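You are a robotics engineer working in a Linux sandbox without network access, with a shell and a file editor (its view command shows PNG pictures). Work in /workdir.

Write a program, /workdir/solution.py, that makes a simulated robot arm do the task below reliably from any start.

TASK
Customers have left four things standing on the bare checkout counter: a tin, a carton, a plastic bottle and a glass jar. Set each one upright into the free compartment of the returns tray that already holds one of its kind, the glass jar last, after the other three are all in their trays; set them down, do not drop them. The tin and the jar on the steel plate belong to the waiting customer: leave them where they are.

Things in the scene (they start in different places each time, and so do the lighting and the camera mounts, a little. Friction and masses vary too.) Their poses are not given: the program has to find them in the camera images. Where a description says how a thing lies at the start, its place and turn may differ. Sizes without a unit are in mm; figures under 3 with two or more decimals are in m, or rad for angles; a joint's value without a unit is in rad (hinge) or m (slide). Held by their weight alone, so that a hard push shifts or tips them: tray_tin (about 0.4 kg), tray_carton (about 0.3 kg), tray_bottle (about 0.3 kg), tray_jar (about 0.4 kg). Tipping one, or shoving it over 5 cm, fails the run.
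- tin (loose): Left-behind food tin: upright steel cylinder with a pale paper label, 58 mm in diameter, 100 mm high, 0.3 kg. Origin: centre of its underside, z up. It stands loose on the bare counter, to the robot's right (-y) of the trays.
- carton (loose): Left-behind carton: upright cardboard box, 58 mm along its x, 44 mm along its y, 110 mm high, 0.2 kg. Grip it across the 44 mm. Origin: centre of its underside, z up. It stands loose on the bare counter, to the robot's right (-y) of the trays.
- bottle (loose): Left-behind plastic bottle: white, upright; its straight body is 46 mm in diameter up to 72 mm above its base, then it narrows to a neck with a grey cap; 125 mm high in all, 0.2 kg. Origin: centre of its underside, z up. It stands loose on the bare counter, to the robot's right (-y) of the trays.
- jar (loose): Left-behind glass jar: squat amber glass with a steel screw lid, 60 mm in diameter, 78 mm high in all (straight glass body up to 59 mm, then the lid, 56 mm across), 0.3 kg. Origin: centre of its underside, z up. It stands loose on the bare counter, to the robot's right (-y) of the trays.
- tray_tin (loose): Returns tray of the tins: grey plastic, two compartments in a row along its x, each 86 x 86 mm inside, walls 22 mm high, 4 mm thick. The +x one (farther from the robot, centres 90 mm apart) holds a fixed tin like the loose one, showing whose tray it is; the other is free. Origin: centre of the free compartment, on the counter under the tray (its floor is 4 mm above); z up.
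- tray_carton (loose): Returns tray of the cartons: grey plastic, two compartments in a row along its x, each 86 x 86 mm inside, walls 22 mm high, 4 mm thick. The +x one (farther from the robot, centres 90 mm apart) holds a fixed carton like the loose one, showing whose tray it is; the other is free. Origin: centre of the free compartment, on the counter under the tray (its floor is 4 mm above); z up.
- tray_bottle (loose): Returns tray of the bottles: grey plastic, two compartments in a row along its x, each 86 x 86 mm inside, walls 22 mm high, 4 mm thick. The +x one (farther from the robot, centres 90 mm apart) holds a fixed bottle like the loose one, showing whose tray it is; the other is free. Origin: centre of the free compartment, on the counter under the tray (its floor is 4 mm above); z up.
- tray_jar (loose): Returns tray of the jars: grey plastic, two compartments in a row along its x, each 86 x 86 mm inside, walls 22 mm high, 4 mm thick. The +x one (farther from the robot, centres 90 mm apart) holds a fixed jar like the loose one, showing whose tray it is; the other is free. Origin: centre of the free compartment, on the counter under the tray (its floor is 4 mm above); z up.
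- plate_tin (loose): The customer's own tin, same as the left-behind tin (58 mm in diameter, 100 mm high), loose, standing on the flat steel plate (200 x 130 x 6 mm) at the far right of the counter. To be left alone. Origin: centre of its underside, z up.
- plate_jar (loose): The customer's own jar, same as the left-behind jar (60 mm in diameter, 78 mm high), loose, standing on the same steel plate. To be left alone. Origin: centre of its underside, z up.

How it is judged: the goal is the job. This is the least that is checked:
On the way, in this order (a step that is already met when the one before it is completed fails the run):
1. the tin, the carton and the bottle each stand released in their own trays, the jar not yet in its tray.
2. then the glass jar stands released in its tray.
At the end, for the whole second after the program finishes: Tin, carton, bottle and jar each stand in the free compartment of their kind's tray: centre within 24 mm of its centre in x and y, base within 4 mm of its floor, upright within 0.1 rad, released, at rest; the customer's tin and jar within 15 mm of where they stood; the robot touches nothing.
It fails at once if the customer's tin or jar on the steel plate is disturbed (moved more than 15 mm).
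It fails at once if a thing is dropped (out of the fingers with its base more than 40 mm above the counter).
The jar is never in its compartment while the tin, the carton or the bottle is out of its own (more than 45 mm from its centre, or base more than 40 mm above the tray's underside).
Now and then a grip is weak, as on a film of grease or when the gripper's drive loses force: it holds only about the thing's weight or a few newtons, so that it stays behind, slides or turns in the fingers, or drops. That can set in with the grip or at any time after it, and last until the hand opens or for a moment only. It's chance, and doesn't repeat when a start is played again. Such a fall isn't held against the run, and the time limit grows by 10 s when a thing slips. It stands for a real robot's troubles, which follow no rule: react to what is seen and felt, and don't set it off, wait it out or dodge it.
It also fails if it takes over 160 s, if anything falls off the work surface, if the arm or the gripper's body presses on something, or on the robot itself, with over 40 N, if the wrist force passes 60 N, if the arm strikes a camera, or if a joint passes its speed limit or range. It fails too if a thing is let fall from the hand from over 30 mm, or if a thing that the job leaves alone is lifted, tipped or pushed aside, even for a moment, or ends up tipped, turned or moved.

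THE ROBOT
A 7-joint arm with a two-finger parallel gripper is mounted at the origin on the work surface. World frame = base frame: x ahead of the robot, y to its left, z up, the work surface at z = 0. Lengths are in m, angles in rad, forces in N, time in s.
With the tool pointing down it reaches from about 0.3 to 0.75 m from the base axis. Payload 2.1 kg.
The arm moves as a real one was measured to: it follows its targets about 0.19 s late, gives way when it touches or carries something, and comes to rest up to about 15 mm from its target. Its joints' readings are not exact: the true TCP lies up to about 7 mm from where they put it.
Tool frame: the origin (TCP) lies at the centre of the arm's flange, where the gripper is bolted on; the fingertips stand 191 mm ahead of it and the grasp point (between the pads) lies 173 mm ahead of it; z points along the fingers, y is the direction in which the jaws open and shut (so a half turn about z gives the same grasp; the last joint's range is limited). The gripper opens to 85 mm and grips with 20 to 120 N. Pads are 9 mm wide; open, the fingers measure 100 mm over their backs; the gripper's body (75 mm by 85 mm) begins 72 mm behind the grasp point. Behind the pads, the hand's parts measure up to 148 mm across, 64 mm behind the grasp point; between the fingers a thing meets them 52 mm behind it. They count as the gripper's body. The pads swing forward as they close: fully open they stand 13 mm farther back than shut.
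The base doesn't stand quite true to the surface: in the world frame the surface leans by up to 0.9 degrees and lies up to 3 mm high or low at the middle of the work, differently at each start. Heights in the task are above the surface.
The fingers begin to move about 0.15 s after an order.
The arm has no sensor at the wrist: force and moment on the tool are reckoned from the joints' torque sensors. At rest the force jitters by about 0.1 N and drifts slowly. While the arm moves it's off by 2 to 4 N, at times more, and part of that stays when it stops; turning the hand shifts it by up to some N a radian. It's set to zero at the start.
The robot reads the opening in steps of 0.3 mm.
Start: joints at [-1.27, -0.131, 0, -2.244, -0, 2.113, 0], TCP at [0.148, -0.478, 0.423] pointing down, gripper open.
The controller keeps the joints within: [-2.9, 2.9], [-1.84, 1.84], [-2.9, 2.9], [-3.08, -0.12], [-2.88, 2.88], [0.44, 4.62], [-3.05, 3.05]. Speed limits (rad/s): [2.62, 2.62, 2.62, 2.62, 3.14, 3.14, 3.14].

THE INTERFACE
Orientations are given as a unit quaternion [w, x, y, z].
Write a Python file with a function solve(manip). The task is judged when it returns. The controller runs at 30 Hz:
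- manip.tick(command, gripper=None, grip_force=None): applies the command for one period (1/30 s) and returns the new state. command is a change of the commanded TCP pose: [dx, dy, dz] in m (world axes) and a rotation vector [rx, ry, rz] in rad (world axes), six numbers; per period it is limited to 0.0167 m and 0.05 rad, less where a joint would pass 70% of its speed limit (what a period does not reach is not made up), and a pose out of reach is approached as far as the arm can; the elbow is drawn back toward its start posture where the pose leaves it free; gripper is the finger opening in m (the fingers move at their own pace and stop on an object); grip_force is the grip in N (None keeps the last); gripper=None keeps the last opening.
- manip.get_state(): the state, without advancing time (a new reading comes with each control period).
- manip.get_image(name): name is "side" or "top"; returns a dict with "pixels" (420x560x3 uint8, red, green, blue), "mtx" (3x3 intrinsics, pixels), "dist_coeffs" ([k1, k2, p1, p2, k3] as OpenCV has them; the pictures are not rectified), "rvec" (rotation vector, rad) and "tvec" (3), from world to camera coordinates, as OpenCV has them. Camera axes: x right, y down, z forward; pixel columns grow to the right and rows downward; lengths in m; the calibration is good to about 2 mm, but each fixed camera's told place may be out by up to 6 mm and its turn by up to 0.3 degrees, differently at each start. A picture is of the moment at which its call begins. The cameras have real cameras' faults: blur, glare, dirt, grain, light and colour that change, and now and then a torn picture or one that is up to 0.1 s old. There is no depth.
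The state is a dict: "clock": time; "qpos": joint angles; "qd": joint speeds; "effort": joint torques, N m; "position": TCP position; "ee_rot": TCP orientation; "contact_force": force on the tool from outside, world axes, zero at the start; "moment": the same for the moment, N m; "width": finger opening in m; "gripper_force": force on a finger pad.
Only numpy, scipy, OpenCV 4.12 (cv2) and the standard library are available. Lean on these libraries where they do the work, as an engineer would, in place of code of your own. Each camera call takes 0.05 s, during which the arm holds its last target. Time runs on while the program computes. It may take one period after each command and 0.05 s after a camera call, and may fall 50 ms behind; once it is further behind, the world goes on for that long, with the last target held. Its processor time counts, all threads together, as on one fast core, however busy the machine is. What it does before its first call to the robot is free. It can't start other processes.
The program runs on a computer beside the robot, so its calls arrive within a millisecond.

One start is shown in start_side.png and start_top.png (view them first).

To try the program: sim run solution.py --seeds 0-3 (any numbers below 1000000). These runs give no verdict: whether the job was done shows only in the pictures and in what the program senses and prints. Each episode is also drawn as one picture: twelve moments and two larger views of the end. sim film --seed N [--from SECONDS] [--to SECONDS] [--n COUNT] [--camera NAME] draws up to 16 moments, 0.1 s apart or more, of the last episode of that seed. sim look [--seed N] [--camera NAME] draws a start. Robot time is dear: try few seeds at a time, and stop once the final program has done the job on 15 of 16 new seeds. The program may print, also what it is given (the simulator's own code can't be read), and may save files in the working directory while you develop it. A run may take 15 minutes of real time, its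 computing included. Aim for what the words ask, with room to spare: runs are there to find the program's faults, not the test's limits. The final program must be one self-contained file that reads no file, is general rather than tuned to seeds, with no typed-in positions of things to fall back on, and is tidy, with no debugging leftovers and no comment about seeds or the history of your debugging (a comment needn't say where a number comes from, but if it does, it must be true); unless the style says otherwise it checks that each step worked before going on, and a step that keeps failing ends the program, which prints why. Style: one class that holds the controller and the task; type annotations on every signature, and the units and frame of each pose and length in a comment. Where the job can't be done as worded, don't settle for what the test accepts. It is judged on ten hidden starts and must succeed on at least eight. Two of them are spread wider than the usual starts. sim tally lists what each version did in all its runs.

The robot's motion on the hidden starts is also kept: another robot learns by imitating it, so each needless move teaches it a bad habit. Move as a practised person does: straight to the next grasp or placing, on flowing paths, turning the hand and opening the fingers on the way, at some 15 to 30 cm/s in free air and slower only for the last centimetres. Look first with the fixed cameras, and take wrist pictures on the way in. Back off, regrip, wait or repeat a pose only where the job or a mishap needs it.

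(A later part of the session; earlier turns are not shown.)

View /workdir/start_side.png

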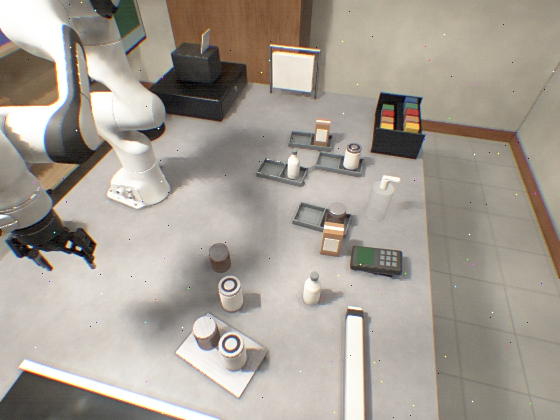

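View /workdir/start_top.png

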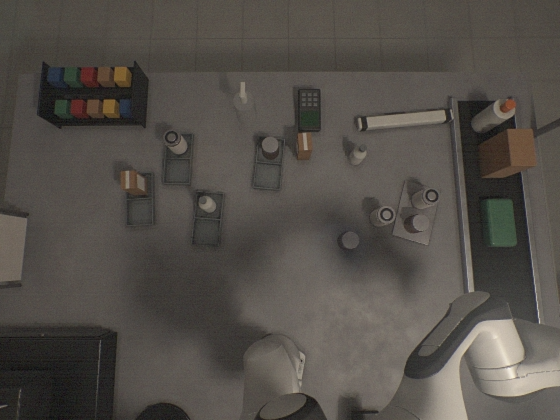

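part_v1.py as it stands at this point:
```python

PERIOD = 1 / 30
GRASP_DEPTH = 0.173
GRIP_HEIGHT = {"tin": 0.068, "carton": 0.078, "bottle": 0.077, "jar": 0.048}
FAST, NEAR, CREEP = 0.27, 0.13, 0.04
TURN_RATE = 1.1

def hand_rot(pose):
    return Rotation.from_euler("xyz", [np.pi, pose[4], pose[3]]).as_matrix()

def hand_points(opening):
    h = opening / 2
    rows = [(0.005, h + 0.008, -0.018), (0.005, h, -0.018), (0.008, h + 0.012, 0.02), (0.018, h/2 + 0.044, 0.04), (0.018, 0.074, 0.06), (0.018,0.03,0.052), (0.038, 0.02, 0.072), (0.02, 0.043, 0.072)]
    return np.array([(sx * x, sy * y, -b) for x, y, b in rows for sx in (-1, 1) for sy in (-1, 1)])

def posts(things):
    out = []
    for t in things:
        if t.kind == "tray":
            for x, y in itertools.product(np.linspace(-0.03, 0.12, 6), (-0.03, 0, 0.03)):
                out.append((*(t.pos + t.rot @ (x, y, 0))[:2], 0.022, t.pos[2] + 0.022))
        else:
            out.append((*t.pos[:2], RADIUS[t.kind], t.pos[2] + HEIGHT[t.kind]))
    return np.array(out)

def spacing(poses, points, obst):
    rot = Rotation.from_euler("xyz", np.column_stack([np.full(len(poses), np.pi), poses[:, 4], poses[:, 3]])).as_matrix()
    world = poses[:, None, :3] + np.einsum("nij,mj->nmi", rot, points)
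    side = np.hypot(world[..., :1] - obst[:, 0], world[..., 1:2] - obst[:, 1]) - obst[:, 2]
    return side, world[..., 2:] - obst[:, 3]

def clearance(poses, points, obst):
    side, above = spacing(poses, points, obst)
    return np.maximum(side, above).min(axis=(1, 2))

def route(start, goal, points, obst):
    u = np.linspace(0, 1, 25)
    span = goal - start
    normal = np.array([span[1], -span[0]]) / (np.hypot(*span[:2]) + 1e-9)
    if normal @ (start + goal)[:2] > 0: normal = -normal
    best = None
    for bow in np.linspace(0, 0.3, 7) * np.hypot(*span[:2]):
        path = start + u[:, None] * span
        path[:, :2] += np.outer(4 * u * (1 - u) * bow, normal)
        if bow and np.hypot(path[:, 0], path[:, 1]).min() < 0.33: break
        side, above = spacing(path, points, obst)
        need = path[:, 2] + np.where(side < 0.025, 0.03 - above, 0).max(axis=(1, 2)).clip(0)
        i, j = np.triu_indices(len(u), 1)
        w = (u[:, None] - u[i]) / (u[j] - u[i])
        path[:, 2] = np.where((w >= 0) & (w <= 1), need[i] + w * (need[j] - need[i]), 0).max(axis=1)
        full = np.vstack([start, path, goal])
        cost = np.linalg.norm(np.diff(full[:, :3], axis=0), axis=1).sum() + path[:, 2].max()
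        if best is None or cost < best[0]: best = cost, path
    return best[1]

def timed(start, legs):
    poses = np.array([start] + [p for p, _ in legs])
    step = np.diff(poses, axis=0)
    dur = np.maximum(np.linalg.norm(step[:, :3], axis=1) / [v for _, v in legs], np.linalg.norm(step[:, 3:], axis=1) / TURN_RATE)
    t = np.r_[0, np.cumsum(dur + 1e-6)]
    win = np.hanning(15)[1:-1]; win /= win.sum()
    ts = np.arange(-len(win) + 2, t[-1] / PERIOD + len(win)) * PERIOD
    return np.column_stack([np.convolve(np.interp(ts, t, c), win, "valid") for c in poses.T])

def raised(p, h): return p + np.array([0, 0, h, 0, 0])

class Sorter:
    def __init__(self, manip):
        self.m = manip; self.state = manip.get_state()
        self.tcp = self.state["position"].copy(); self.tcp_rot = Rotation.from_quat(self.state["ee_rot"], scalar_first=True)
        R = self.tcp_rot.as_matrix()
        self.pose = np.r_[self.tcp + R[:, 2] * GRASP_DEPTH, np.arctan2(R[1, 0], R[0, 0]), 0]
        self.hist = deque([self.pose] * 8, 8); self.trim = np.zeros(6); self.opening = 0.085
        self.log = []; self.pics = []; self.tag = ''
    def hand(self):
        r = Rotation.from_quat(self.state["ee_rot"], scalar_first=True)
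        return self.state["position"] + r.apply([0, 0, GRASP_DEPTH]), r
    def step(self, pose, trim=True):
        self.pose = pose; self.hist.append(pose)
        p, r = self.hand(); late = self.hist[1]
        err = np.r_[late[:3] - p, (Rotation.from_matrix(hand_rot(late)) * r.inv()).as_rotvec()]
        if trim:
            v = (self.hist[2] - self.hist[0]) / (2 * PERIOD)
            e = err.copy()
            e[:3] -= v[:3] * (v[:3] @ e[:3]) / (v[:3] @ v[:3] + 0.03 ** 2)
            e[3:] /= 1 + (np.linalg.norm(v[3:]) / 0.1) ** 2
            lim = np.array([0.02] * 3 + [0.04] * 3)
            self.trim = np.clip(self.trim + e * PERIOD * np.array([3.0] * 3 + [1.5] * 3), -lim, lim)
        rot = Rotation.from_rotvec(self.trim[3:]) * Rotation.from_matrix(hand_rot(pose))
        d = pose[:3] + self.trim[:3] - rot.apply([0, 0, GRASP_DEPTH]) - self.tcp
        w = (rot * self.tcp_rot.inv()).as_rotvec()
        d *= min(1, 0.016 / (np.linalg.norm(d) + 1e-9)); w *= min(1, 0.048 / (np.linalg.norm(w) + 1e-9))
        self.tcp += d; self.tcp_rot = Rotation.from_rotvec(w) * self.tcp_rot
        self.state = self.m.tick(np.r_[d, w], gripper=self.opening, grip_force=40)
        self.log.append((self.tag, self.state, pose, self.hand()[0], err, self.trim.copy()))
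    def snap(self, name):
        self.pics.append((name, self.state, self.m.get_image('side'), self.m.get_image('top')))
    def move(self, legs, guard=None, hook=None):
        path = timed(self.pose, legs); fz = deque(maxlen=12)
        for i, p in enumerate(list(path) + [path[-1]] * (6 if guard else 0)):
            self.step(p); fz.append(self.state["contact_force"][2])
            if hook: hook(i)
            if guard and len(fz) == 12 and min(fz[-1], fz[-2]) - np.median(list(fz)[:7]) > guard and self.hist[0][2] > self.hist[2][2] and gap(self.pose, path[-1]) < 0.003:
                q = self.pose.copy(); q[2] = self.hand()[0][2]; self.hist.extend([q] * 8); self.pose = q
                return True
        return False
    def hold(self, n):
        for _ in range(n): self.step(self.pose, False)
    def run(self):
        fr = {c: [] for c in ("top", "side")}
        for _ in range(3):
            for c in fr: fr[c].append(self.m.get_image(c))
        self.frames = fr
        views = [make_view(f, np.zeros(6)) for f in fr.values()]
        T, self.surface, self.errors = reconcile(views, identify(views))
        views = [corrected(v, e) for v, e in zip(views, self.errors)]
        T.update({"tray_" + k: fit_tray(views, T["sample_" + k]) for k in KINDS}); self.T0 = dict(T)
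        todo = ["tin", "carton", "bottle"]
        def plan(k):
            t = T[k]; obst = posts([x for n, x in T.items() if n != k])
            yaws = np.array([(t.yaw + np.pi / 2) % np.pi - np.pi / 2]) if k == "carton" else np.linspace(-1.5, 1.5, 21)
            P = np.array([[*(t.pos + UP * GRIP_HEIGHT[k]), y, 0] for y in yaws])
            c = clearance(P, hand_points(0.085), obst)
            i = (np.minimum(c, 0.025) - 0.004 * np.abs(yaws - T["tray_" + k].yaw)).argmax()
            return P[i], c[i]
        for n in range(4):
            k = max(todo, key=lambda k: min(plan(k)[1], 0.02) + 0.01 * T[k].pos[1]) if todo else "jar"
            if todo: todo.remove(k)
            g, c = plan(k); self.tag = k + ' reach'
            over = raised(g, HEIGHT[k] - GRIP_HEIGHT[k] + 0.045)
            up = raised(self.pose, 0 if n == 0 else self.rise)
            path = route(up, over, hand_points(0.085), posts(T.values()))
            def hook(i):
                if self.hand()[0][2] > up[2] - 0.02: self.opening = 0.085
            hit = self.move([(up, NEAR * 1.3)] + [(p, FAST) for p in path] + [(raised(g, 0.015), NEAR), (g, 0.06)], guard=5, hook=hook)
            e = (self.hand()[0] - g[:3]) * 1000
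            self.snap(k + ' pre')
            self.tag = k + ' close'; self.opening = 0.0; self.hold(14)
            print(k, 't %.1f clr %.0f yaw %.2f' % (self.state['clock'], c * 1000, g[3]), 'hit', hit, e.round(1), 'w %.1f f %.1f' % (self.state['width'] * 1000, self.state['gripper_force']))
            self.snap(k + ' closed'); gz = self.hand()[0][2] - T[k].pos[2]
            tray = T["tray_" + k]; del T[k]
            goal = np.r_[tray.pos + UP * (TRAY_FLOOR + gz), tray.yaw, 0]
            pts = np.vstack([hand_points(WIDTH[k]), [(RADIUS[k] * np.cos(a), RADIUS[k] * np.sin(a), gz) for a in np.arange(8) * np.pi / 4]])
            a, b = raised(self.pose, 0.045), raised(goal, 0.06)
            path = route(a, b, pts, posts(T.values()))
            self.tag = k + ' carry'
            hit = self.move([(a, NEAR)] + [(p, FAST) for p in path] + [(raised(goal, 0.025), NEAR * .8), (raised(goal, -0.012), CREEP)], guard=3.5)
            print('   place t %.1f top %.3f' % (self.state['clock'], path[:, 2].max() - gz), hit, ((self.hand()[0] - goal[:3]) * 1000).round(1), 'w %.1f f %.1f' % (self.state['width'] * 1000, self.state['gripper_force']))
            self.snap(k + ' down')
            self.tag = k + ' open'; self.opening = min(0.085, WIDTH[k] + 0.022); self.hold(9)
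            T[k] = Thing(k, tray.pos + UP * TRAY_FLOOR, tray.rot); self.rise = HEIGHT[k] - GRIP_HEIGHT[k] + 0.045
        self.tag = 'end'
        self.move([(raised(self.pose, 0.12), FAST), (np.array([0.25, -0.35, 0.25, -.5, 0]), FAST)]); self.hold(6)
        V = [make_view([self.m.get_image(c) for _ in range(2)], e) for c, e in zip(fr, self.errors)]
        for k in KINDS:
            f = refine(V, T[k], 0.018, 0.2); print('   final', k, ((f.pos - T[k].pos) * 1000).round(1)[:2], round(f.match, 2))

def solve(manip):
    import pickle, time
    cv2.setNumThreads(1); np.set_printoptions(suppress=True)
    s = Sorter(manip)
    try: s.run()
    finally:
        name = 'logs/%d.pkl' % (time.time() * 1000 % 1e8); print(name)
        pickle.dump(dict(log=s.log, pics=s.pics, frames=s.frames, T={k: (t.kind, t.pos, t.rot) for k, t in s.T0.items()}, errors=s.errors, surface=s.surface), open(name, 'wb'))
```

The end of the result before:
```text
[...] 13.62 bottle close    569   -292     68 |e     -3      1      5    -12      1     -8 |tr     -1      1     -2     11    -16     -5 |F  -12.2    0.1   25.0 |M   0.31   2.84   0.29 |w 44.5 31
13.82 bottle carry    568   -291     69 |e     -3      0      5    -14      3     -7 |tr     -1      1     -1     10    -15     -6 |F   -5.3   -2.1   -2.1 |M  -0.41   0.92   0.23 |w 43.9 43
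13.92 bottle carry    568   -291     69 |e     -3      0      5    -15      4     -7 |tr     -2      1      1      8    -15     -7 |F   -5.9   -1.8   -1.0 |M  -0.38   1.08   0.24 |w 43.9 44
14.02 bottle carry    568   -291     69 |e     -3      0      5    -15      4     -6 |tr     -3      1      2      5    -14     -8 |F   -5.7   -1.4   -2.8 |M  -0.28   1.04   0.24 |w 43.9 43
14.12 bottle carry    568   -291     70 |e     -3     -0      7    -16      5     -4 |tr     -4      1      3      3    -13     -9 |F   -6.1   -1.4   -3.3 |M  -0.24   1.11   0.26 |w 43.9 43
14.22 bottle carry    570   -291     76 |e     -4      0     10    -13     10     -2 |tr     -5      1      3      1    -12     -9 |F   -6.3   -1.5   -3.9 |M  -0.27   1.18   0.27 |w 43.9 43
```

```bash
cd /workdir; cat > armid.py <<'E'
import pickle,glob,numpy as np
from scipy.spatial.transform import Rotation as R
np.set_printoptions(suppress=True,precision=4,linewidth=200)
DH=[(0,.333,0),(0,0,-np.pi/2),(0,.316,np.pi/2),(.0825,0,np.pi/2),(-.0825,.384,-np.pi/2),(0,0,np.pi/2),(.088,.107,np.pi/2)]
def fk(q):
    T=np.eye(4);Z=[];O=[]
    for (a,d,al),t in zip(DH,q):
        c,s,ca,sa=np.cos(t),np.sin(t),np.cos(al),np.sin(al)
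        T=T@np.array([[c,-s,0,a],[s*ca,c*ca,-sa,-d*sa],[s*sa,c*sa,ca,d*ca],[0,0,0,1]]);Z.append(T[:3,2]);O.append(T[:3,3])
    Z=np.array(Z);return T,np.vstack([np.cross(Z,T[:3,3]-np.array(O)).T,Z.T])
if __name__=='__main__':
  for f in sorted(glob.glob('logs/*.pkl')):
    L=pickle.load(open(f,'rb'))['log']
    T,_=fk(L[0][1]['qpos']); print(T[:3,3]-L[0][1]['position'],(R.from_matrix(T[:3,:3]).inv()*R.from_quat(L[0][1]['ee_rot'],scalar_first=True)).as_rotvec())
    Q=np.array([l[1]['qpos'] for l in L]);t=np.array([l[1]['clock'] for l in L]);QD=np.array([l[1]['qd'] for l in L]);QDD=np.gradient(QD,t,axis=0)
    for dl in (0,1,2):
      A=[];B=[]
      for i in range(3,len(L)):
        tag,s=L[i][:2]; pose,trim=L[i-dl][2],L[i-dl][5]
        if 'reach' not in tag and tag!='end': continue
        rot=R.from_rotvec(trim[3:])*R.from_euler('xyz',[np.pi,pose[4],pose[3]]); p=pose[:3]+trim[:3]-rot.apply([0,0,.173])
        e=np.r_[p-s['position'],(rot*R.from_quat(s['ee_rot'],scalar_first=True).inv()).as_rotvec()]; W=np.array([1,1,1,.2,.2,.2])
        J=fk(Q[i])[1]*W[:,None]; A.append(np.hstack([J*QD[i],J*np.tanh(QD[i]/.01),J*QDD[i]]));B.append(e*W)
      A=np.vstack(A);B=np.concatenate(B);x=np.linalg.lstsq(A,B,rcond=None)[0];print(dl,'rms',(A@x-B).std()*1000);print(x.reshape(3,7))
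E
python3 armid.py
```

```text
[-0.  0.  0.] [0. 0. 0.]
0 rms 3.7990481278816404
[[0.1685 0.2318 0.1279 0.2375 0.147  0.3312 0.1899]
 [0.0042 0.0068 0.0051 0.0063 0.0171 0.005  0.0106]
 [0.0148 0.02   0.0172 0.0165 0.0065 0.0148 0.0126]]
1 rms 3.3809304843721084
[[0.1406 0.2062 0.1066 0.2091 0.1193 0.288  0.1584]
 [0.0032 0.0057 0.0034 0.0061 0.017  0.0068 0.0107]
 [0.0121 0.0153 0.0119 0.0125 0.0039 0.0112 0.0084]]
2 rms 3.1061807979867115
[[0.1112 0.1793 0.084  0.1798 0.0902 0.2467 0.1264]
 [0.0023 0.0047 0.0019 0.0059 0.0169 0.0082 0.0107]
 [0.0095 0.0109 0.0075 0.0087 0.0015 0.0078 0.0046]]
[-0.  0.  0.] [ 0. -0.  0.]
0 rms 3.7182121986602183
[[0.1724 0.2256 0.1591 0.2322 0.1181 0.327  0.1702]
 [0.0028 0.0073 0.0015 0.0049 0.0212 0.0044 0.0182]
 [0.0146 0.022  0.0161 0.0168 0.0037 0.0163 0.0118]]
1 rms 3.3082704367470055
[[0.1404 0.2004 0.1289 0.2054 0.0928 0.2842 0.1385]
 [0.0028 0.0061 0.0013 0.0044 0.0207 0.0061 0.0181]
 [0.0114 0.0172 0.0109 0.0125 0.0005 0.0123 0.0074]]
2 rms 3.03842187731371
[[ 0.1081  0.1736  0.0995  0.1772  0.0661  0.243   0.1069]
 [ 0.0027  0.005   0.0009  0.0039  0.0202  0.0075  0.0179]
 [ 0.0084  0.0127  0.0065  0.0087 -0.0025  0.0086  0.0036]]
[-0.  0.  0.] [ 0.  0. -0.]
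0 rms 3.85220630535321
[[ 0.1761  0.2307  0.1659  0.2365  0.1261  0.3223  0.1857]
 [ 0.0007  0.0065 -0.0003  0.0047  0.0198  0.0019  0.0133]
 [ 0.0145  0.0203  0.0166  0.0176  0.006   0.0154  0.0125]]
1 rms 3.4573122116291715
[[ 0.1433  0.2052  0.1397  0.2077  0.0965  0.2801  0.1541]
 [ 0.0008  0.0053 -0.0007  0.0046  0.0197  0.0035  0.0134]
 [ 0.0113  0.0153  0.0107  0.0136  0.0028  0.0115  0.0073]]
2 rms 3.1894406673499485
[[ 0.1106  0.1782  0.1122  0.178   0.0668  0.2397  0.1218]
 [ 0.0007  0.0043 -0.0011  0.0044  0.0194  0.0048  0.0135]
 [ 0.0084  0.0108  0.0059  0.0098 -0.0001  0.008   0.0029]]
```

```bash
cd /workdir; cat > armsim.py <<'E'
from armid import *
from collections import deque
TAU=np.array([.142,.204,.125,.207,.103,.284,.15]);FR=np.array([.0025,.0057,.002,.005,.019,.0055,.014]);MM=np.array([.0116,.016,.011,.0128,.003,.0117,.0077])
Q0=np.array([-1.27,-.131,0,-2.244,0,2.113,0])
class Arm:
    def __init__(s,scale=1): s.q=Q0.copy();s.qd=np.zeros(7);s.qt=Q0.copy();s.T=fk(Q0)[0];s.buf=deque([Q0.copy()]*2,2);s.k=scale;s.t=0
    def get_state(s):
        T,_=fk(s.q);return dict(clock=s.t,qpos=s.q.copy(),qd=s.qd.copy(),position=T[:3,3],ee_rot=R.from_matrix(T[:3,:3]).as_quat(scalar_first=True))
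    def tick(s,c,**k):
        s.T[:3,3]+=c[:3];s.T[:3,:3]=R.from_rotvec(c[3:]).as_matrix()@s.T[:3,:3]
        for it in range(2):
            T,J=fk(s.qt);e=np.r_[s.T[:3,3]-T[:3,3],R.from_matrix(s.T[:3,:3]@T[:3,:3].T).as_rotvec()];Ji=np.linalg.pinv(J)
            s.qt=s.qt+Ji@e+(np.eye(7)-Ji@J)@(Q0-s.qt)*.02
        s.buf.append(s.qt.copy());h=1/300
        for _ in range(10):
            v=s.qd+h*(s.buf[0]-s.q)/MM; v=np.sign(v)*np.maximum(0,abs(v)-h*FR*s.k/MM); s.qd=v/(1+h*TAU*s.k/MM); s.q=s.q+h*s.qd
        s.t+=1/30;return s.get_state()
def run(L,kp,ki,lead,D,ff,scale=1,kr=1):
    a=Arm(scale);s=a.get_state();tcp=s['position'].copy();tr=R.from_quat(s['ee_rot'],scalar_first=True);I=np.zeros(6);out=[];P=[l[2] for l in L];acc=[]
    rot=lambda p:R.from_euler('xyz',[np.pi,p[4],p[3]]); fl=lambda p:p[:3]-rot(p).apply([0,0,.173]); pd=np.zeros(3)
    for i,p in enumerate(P):
        r=R.from_quat(s['ee_rot'],scalar_first=True);g=s['position']+r.apply([0,0,.173]);late=P[max(0,i-D)]
        e=np.r_[late[:3]-g,(rot(late)*r.inv()).as_rotvec()]
        I=I+ki*e/30*np.r_[1,1,1,kr,kr,kr]
        u=I+kp*e
        rr=R.from_rotvec(u[3:])*rot(p); t=p[:3]+u[:3]-rr.apply([0,0,.173])
        if ff:
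            pp=P[max(0,i-1)];v=np.r_[fl(p)-fl(pp),(rot(p)*rot(pp).inv()).as_rotvec()]*30;J=fk(s['qpos'])[1];qd=np.linalg.pinv(J)@v
            x=J@((TAU-lead)*qd+(ff>1)*FR*np.tanh(qd/.02)); t=t+x[:3]; rr=R.from_rotvec(x[3:])*rr
        d=t-tcp;w=(rr*tr.inv()).as_rotvec();tcp=t;tr=rr;s=a.tick(np.r_[d,w]);acc.append(np.linalg.norm(d-pd));pd=d
        v=(P[max(0,i-D+1)]-P[max(0,i-D-1)])[:3];sp=np.linalg.norm(v)*15
        out.append((sp,np.hypot(*e[:2]),np.linalg.norm(e[:3]-v*(v@e[:3])/(v@v+1e-12)),np.hypot(*e[3:5]),abs(e[2]),i+8<len(L) and L[i][0]!=L[i+8][0] and ('reach' in L[i][0] or 'carry' in L[i][0])))
    o=np.array(out);m=o[:,5]>0
    return 'end xy %.1f/%.1f z %.1f tilt %.0f | cross max %.1f | jerk %.2f'%(o[m,1].mean()*1e3,o[m,1].max()*1e3,o[m,4].max()*1e3,o[m,3].mean()*1e3,o[:,2].max()*1e3,np.mean(acc)*1e3)
if __name__=='__main__':
  L=pickle.load(open('logs/17850228.pkl','rb'))['log']
  for a in [(0,0,0,7,0),(0,3,0,7,0),(1,0,0,7,0),(1,2,0,7,0),(1.5,3,0,7,0),(2,3,0,7,0),(2,0,0,7,0),(0,0,.17,7,2),(1,2,.17,7,1),(1,2,.17,7,2),(1.5,2,.17,7,1),(1,2,.17,7,2,1.2),(1,2,.17,7,2,.8),(1,2,.1,5,2)]: print(a,run(L,*a))
E
OMP_NUM_THREADS=1 python3 armsim.py
```

```text
(0, 0, 0, 7, 0) end xy 3.5/7.1 z 6.2 tilt 13 | cross max 16.0 | jerk 0.33
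(0, 3, 0, 7, 0) end xy 3.1/5.5 z 4.9 tilt 10 | cross max 12.9 | jerk 0.36
(1, 0, 0, 7, 0) end xy 1.6/3.6 z 2.7 tilt 5 | cross max 9.9 | jerk 0.49
(1, 2, 0, 7, 0) end xy 2.0/3.6 z 2.0 tilt 5 | cross max 8.1 | jerk 0.51
(1.5, 3, 0, 7, 0) end xy 1.8/3.3 z 1.6 tilt 4 | cross max 7.2 | jerk 0.68
(2, 3, 0, 7, 0) end xy 2.0/4.2 z 2.4 tilt 4 | cross max 7.6 | jerk 0.94
(2, 0, 0, 7, 0) end xy 1.3/3.5 z 2.4 tilt 4 | cross max 8.1 | jerk 0.84
(0, 0, 0.17, 7, 2) end xy 2.3/6.9 z 3.4 tilt 8 | cross max 7.5 | jerk 0.67
(1, 2, 0.17, 7, 1) end xy 1.3/3.2 z 2.1 tilt 5 | cross max 7.3 | jerk 0.64
(1, 2, 0.17, 7, 2) end xy 1.5/3.1 z 2.3 tilt 5 | cross max 7.8 | jerk 0.83
(1.5, 2, 0.17, 7, 1) end xy 1.3/3.4 z 1.7 tilt 4 | cross max 6.8 | jerk 0.79
(1, 2, 0.17, 7, 2, 1.2) end xy 1.7/3.2 z 1.7 tilt 6 | cross max 9.6 | jerk 0.83
(1, 2, 0.17, 7, 2, 0.8) end xy 2.5/4.2 z 2.7 tilt 5 | cross max 9.4 | jerk 0.82
(1, 2, 0.1, 5, 2) end xy 1.5/3.1 z 1.7 tilt 5 | cross max 6.4 | jerk 1.12
```

```bash
cd /workdir; python3 - <<'E'
s=open('part_v1.py').read()
a=s.index("        if trim:\n"); b=s.index("        rot = Rotation.from_rotvec(self.trim[3:])")
s=s[:a]+"""        if trim:
            self.I = np.clip(self.I + err * PERIOD * 1.0, -0.02, 0.02)
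            self.trim = self.I + 1.2 * err
"""+s[b:]
s=s.replace("late = self.hist[1]","late = self.hist[0]").replace("self.log = []","self.I = np.zeros(6); self.log = []")
s=s.replace("self.hist.extend([q] * 8); self.pose = q","self.hist.extend([q] * 8); self.pose = q; self.trim[2] = self.I[2]")
s=s.replace("""            if hook: hook(i)
""","""            if hook: hook(i)
            if 'carry' in self.tag and self.state['width'] < self.w0 - 0.006:
                print('LOST', self.tag, self.state['clock'], self.hand()[0].round(3))
                for _ in range(8): self.hold(5); self.snap('lost')
                raise SystemExit
""").replace("self.tag = k + ' carry'","self.tag = k + ' carry'; self.w0 = self.state['width']").replace("try: s.run()\n","try: s.run()\n    except SystemExit: pass\n")
open('part_v1.py','w').write(s)
E
cat part_vision.py part_v1.py > dev.py; sim run dev.py --seeds 3-10
```

```text
seed 3: ran (39.8 s, 0.23 s of it while the program computed)
  peaks (forces smoothed over 0.04 s; joint_speed as a share of its limit): {'wrist_N': 18.37, 'joint_speed': 0.28}
  printed:
    carton t 4.7 clr 37 yaw 0.26 hit False [ 0.2 -1.7 -0.8] w 43.1 f 40.7
       place t 9.4 top 0.144 True [-1.3 -0.5 -2.8] w 43.1 f 41.3
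    tin t 14.2 clr 44 yaw 0.00 hit False [0.4 1.8 1.4] w 56.7 f 44.8
       place t 17.5 top 0.065 True [ 1.  -4.1  4. ] w 56.7 f 44.8
    bottle t 21.9 clr 48 yaw 0.00 hit False [-0.3  1.3  0.4] w 43.1 f 42.1
       place t 26.7 top 0.144 True [ 5.3 -2.3  3. ] w 43.1 f 42.6
    jar t 32.5 clr 27 yaw 0.15 hit False [0.5 2.  1. ] w 58.4 f 48.8
       place t 35.4 top 0.064 True [ 0.3 -0.6 -0.4] w 58.4 f 47.3
       final tin [ 2.7 -4.7] 0.71
       final carton [  4. -10.] 0.75
       final bottle [ 8.7 -6.7] 0.49
       final jar [-2.  -5.3] 0.82
    logs/18133968.pkl
seed 4: ran (42.09 s, 0.19 s of it while the program computed)
  peaks (forces smoothed over 0.04 s; joint_speed as a share of its limit): {'wrist_N': 13.42, 'joint_speed': 0.43}
  printed:
    tin t 4.3 clr 32 yaw -0.15 hit False [-1.6 -6.4 -1.6] w 56.2 f 45.3
       place t 7.3 top 0.107 True [ 0.1 -0.4 -1.5] w 56.2 f 45.2
    carton t 11.1 clr 26 yaw -0.29 hit False [0.7 1.6 2.1] w 43.1 f 40.8
       place t 16.6 top 0.146 True [ 3.  -4.3 -5.7] w 43.1 f 41.5
    bottle t 22.0 clr 41 yaw 0.00 hit False [1.8 3.9 1.2] w 42.5 f 40.5
       place t 27.7 top 0.107 True [ 0.7  0.7 -6.9] w 42.5 f 41.3
    jar t 33.3 clr 24 yaw 0.15 hit False [-1.6  2.6 -1.7] w 57.0 f 44.3
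       place t 36.9 top 0.133 True [ 0.6 -1.2 -3.3] w 57.0 f 44.7
       final tin [-0.7 -2.7] 0.73
       final carton [ 4.  -5.3] 0.73
       final bottle [ 5.3 -8. ] 0.56
       final jar [ 2.7 -4.7] 0.74
    logs/18140625.pkl
seed 5: ran (41.11 s, 0.61 s of it while the program computed)
  peaks (forces smoothed over 0.04 s; joint_speed as a share of its limit): {'wrist_N': 18.38, 'joint_speed': 0.42}
  printed:
    bottle t 4.6 clr 72 yaw 0.00 hit False [-0.5 -2.  -0.5] w 43.6 f 41.3
       place t 7.4 top 0.064 True [-0.2 -1.3 -2. ] w 43.1 f 42.4
    carton t 11.7 clr 67 yaw 0.63 hit False [ 0.6  1.  -0.1] w 43.1 f 40.6
       place t 16.5 top 0.159 True [-1.2 -1.  -2. ] w 43.1 f 41.4
    tin t 21.4 clr 32 yaw 0.00 hit False [ 0.7  2.1 -0.9] w 56.2 f 44.1
       place t 26.7 top 0.071 True [ 0.5  0.3 -0.8] w 56.2 f 44.6
    jar t 32.1 clr 72 yaw 0.15 hit False [ 1.5  6.4 -1. ] w 57.0 f 44.4
       place t 35.5 top 0.159 True [-0.6 -1.4 27.9] w 57.0 f 44.5
       final tin [  5.3 -10. ] 0.53
       final carton [-2.  -6.7] 0.74
       final bottle [0.7 0. ] 0.64
       final jar [  0. -10.] 0.6
    logs/18159701.pkl
seed 6: ran (40.37 s, 0.27 s of it while the program computed)
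  peaks (forces smoothed over 0.04 s; joint_speed as a share of its limit): {'wrist_N': 13.62, 'joint_speed': 0.39}
  printed:
    tin t 4.1 clr 43 yaw 0.00 hit False [-0.9 -1.  -0.1] w 56.7 f 45.0
       place t 7.8 top 0.063 True [ 2.1 -2.9  3.5] w 56.7 f 44.9
    carton t 12.8 clr 44 yaw -0.12 hit False [2.  4.  2.1] w 43.1 f 40.8
       place t 17.3 top 0.144 True [-1.5  0.3  2.1] w 43.1 f 41.5
    bottle t 22.2 clr 33 yaw 0.15 hit False [-0.5  0.2  0.7] w 43.6 f 42.4
       place t 27.3 top 0.063 True [ 0.8 -0.6  5.7] w 43.6 f 42.6
    jar t 32.8 clr 87 yaw 0.00 hit False [1.1 4.3 0.9] w 57.8 f 46.1
       place t 35.6 top 0.063 True [-0.3  0.3  1.6] w 57.8 f 45.8
       final tin [ 3.3 -6. ] 0.65
       final carton [-0.7 -2.7] 0.77
       final bottle [ 2.  -2.7] 0.56
       final jar [ 2.  -3.3] 0.86
    logs/18145256.pkl
seed 7: ran (38.98 s, 0.28 s of it while the program computed)
  peaks (forces smoothed over 0.04 s; joint_speed as a share of its limit): {'wrist_N': 19.26, 'joint_speed': 0.36}
  printed:
    bottle t 4.2 clr 34 yaw 0.00 hit False [-1.1 -0.3 -0.9] w 41.7 f 40.9
       place t 6.7 top 0.064 True [ 0.6  0.  -1.2] w 41.7 f 42.2
    tin t 10.5 clr 35 yaw 0.00 hit False [-0.2  0.9 -3.4] w 56.7 f 45.2
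       place t 14.2 top 0.070 True [ 1.2 -3.5 -1. ] w 56.7 f 45.7
    carton t 19.5 clr 89 yaw -0.49 hit False [1.5 3.3 1.3] w 43.1 f 40.7
       place t 24.1 top 0.146 True [-0.9  2.1 -1.4] w 43.1 f 41.3
    jar t 28.5 clr 58 yaw 0.00 hit False [0.9 1.7 0.3] w 58.1 f 46.7
       place t 33.0 top 0.159 True [ 3.7 -3.5  3.4] w 54.5 f 46.6
       final tin [ -1.3 -11.3] 0.68
       final carton [ 2.7 -4.7] 0.78
       final bottle [ 2.  -3.3] 0.64
       final jar [ 8.  -6.7] 0.71
    logs/18277440.pkl
seed 8: ran (38.57 s, 0.37 s of it while the program computed)
  peaks (forces smoothed over 0.04 s; joint_speed as a share of its limit): {'wrist_N': 18.06, 'joint_speed': 0.38}
  printed:
    carton t 4.2 clr 39 yaw -0.74 hit False [-0.4 -0.5 -0.2] w 43.1 f 40.7
       place t 8.1 top 0.143 True [-0.   0.3  0.3] w 43.1 f 41.8
    tin t 12.0 clr 50 yaw 0.15 hit False [0.4 0.4 2.7] w 56.7 f 44.8
       place t 15.7 top 0.064 True [ 0.8 -2.1  0.9] w 55.6 f 49.6
    bottle t 20.6 clr 53 yaw 0.00 hit False [-1.2 -0.2 -0.5] w 43.1 f 41.3
       place t 25.3 top 0.134 True [ 1.4 -0.3 -0.7] w 43.1 f 41.9
    jar t 31.1 clr 29 yaw 0.45 hit False [ 2.6  3.7 -0.4] w 57.8 f 45.5
       place t 34.3 top 0.063 True [ 0.  -0.4 -1.4] w 57.8 f 46.2
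       final tin [  6. -10.] 0.71
       final carton [-2.  -5.3] 0.77
       final bottle [ 6.7 -9.3] 0.62
       final jar [ 2. -6.] 0.8
    logs/18283228.pkl
seed 9: ran (27.46 s, 0.29 s of it while the program computed)
  peaks (forces smoothed over 0.04 s; joint_speed as a share of its limit): {'wrist_N': 15.17, 'joint_speed': 0.38}
  printed:
    carton t 4.5 clr 44 yaw 0.37 hit False [-0.9 -4.6 -0.4] w 43.1 f 40.7
       place t 8.5 top 0.144 True [-0.8  0.6  0.1] w 43.1 f 41.8
    bottle t 12.9 clr 26 yaw -0.60 hit False [-1.6 -0.1 -1.5] w 42.8 f 40.9
       place t 17.9 top 0.108 True [ 2.8 -2.  -3.5] w 42.8 f 41.3
    tin t 23.9 clr 37 yaw 0.00 hit False [3.  6.2 0.5] w 55.9 f 44.9
    LOST tin carry 24.025 [ 0.462 -0.333  0.068]
    logs/18267933.pkl
seed 10: ran (41.85 s, 0.28 s of it while the program computed)
  peaks (forces smoothed over 0.04 s; joint_speed as a share of its limit): {'wrist_N': 20.4, 'joint_speed': 0.36}
  printed:
    bottle t 4.9 clr 60 yaw 0.00 hit False [ 0.4 -2.2 -0.1] w 43.4 f 41.7
       place t 7.5 top 0.065 True [ 1.1 -3.7 -0.9] w 43.4 f 42.2
    tin t 11.7 clr 47 yaw -0.15 hit False [0.6 3.2 1.4] w 55.9 f 44.0
       place t 15.3 top 0.067 True [ 1.4 -1.8 -0.7] w 55.9 f 44.3
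    carton t 20.1 clr 63 yaw -0.15 hit False [2.3 4.8 0.8] w 43.1 f 40.7
       place t 25.0 top 0.160 True [ 0.8 -3.5 -0.6] w 43.1 f 41.6
    jar t 30.4 clr 121 yaw 0.15 hit False [3.  5.9 1.3] w 55.9 f 44.1
       place t 35.6 top 0.137 True [ 1.5 -0.4 -0.9] w 55.9 f 44.2
       final tin [ 6.  -3.3] 0.71
       final carton [ 5.3 -5.3] 0.73
       final bottle [2.  1.3] 0.68
       final jar [12.  -2.7] 0.65
    logs/18301761.pkl
seed 3 drawn, picture: /workdir/pics/film_36_3.png
seed 4 drawn, picture: /workdir/pics/film_36_4.png
seed 5 drawn, picture: /workdir/pics/film_36_5.png
seed 6 drawn, picture: /workdir/pics/film_36_6.png
seed 7 drawn, picture: /workdir/pics/film_36_7.png
seed 8 drawn, picture: /workdir/pics/film_36_8.png
seed 9 drawn, picture: /workdir/pics/film_36_9.png
seed 10 drawn, picture: /workdir/pics/film_36_10.png
8 run
```

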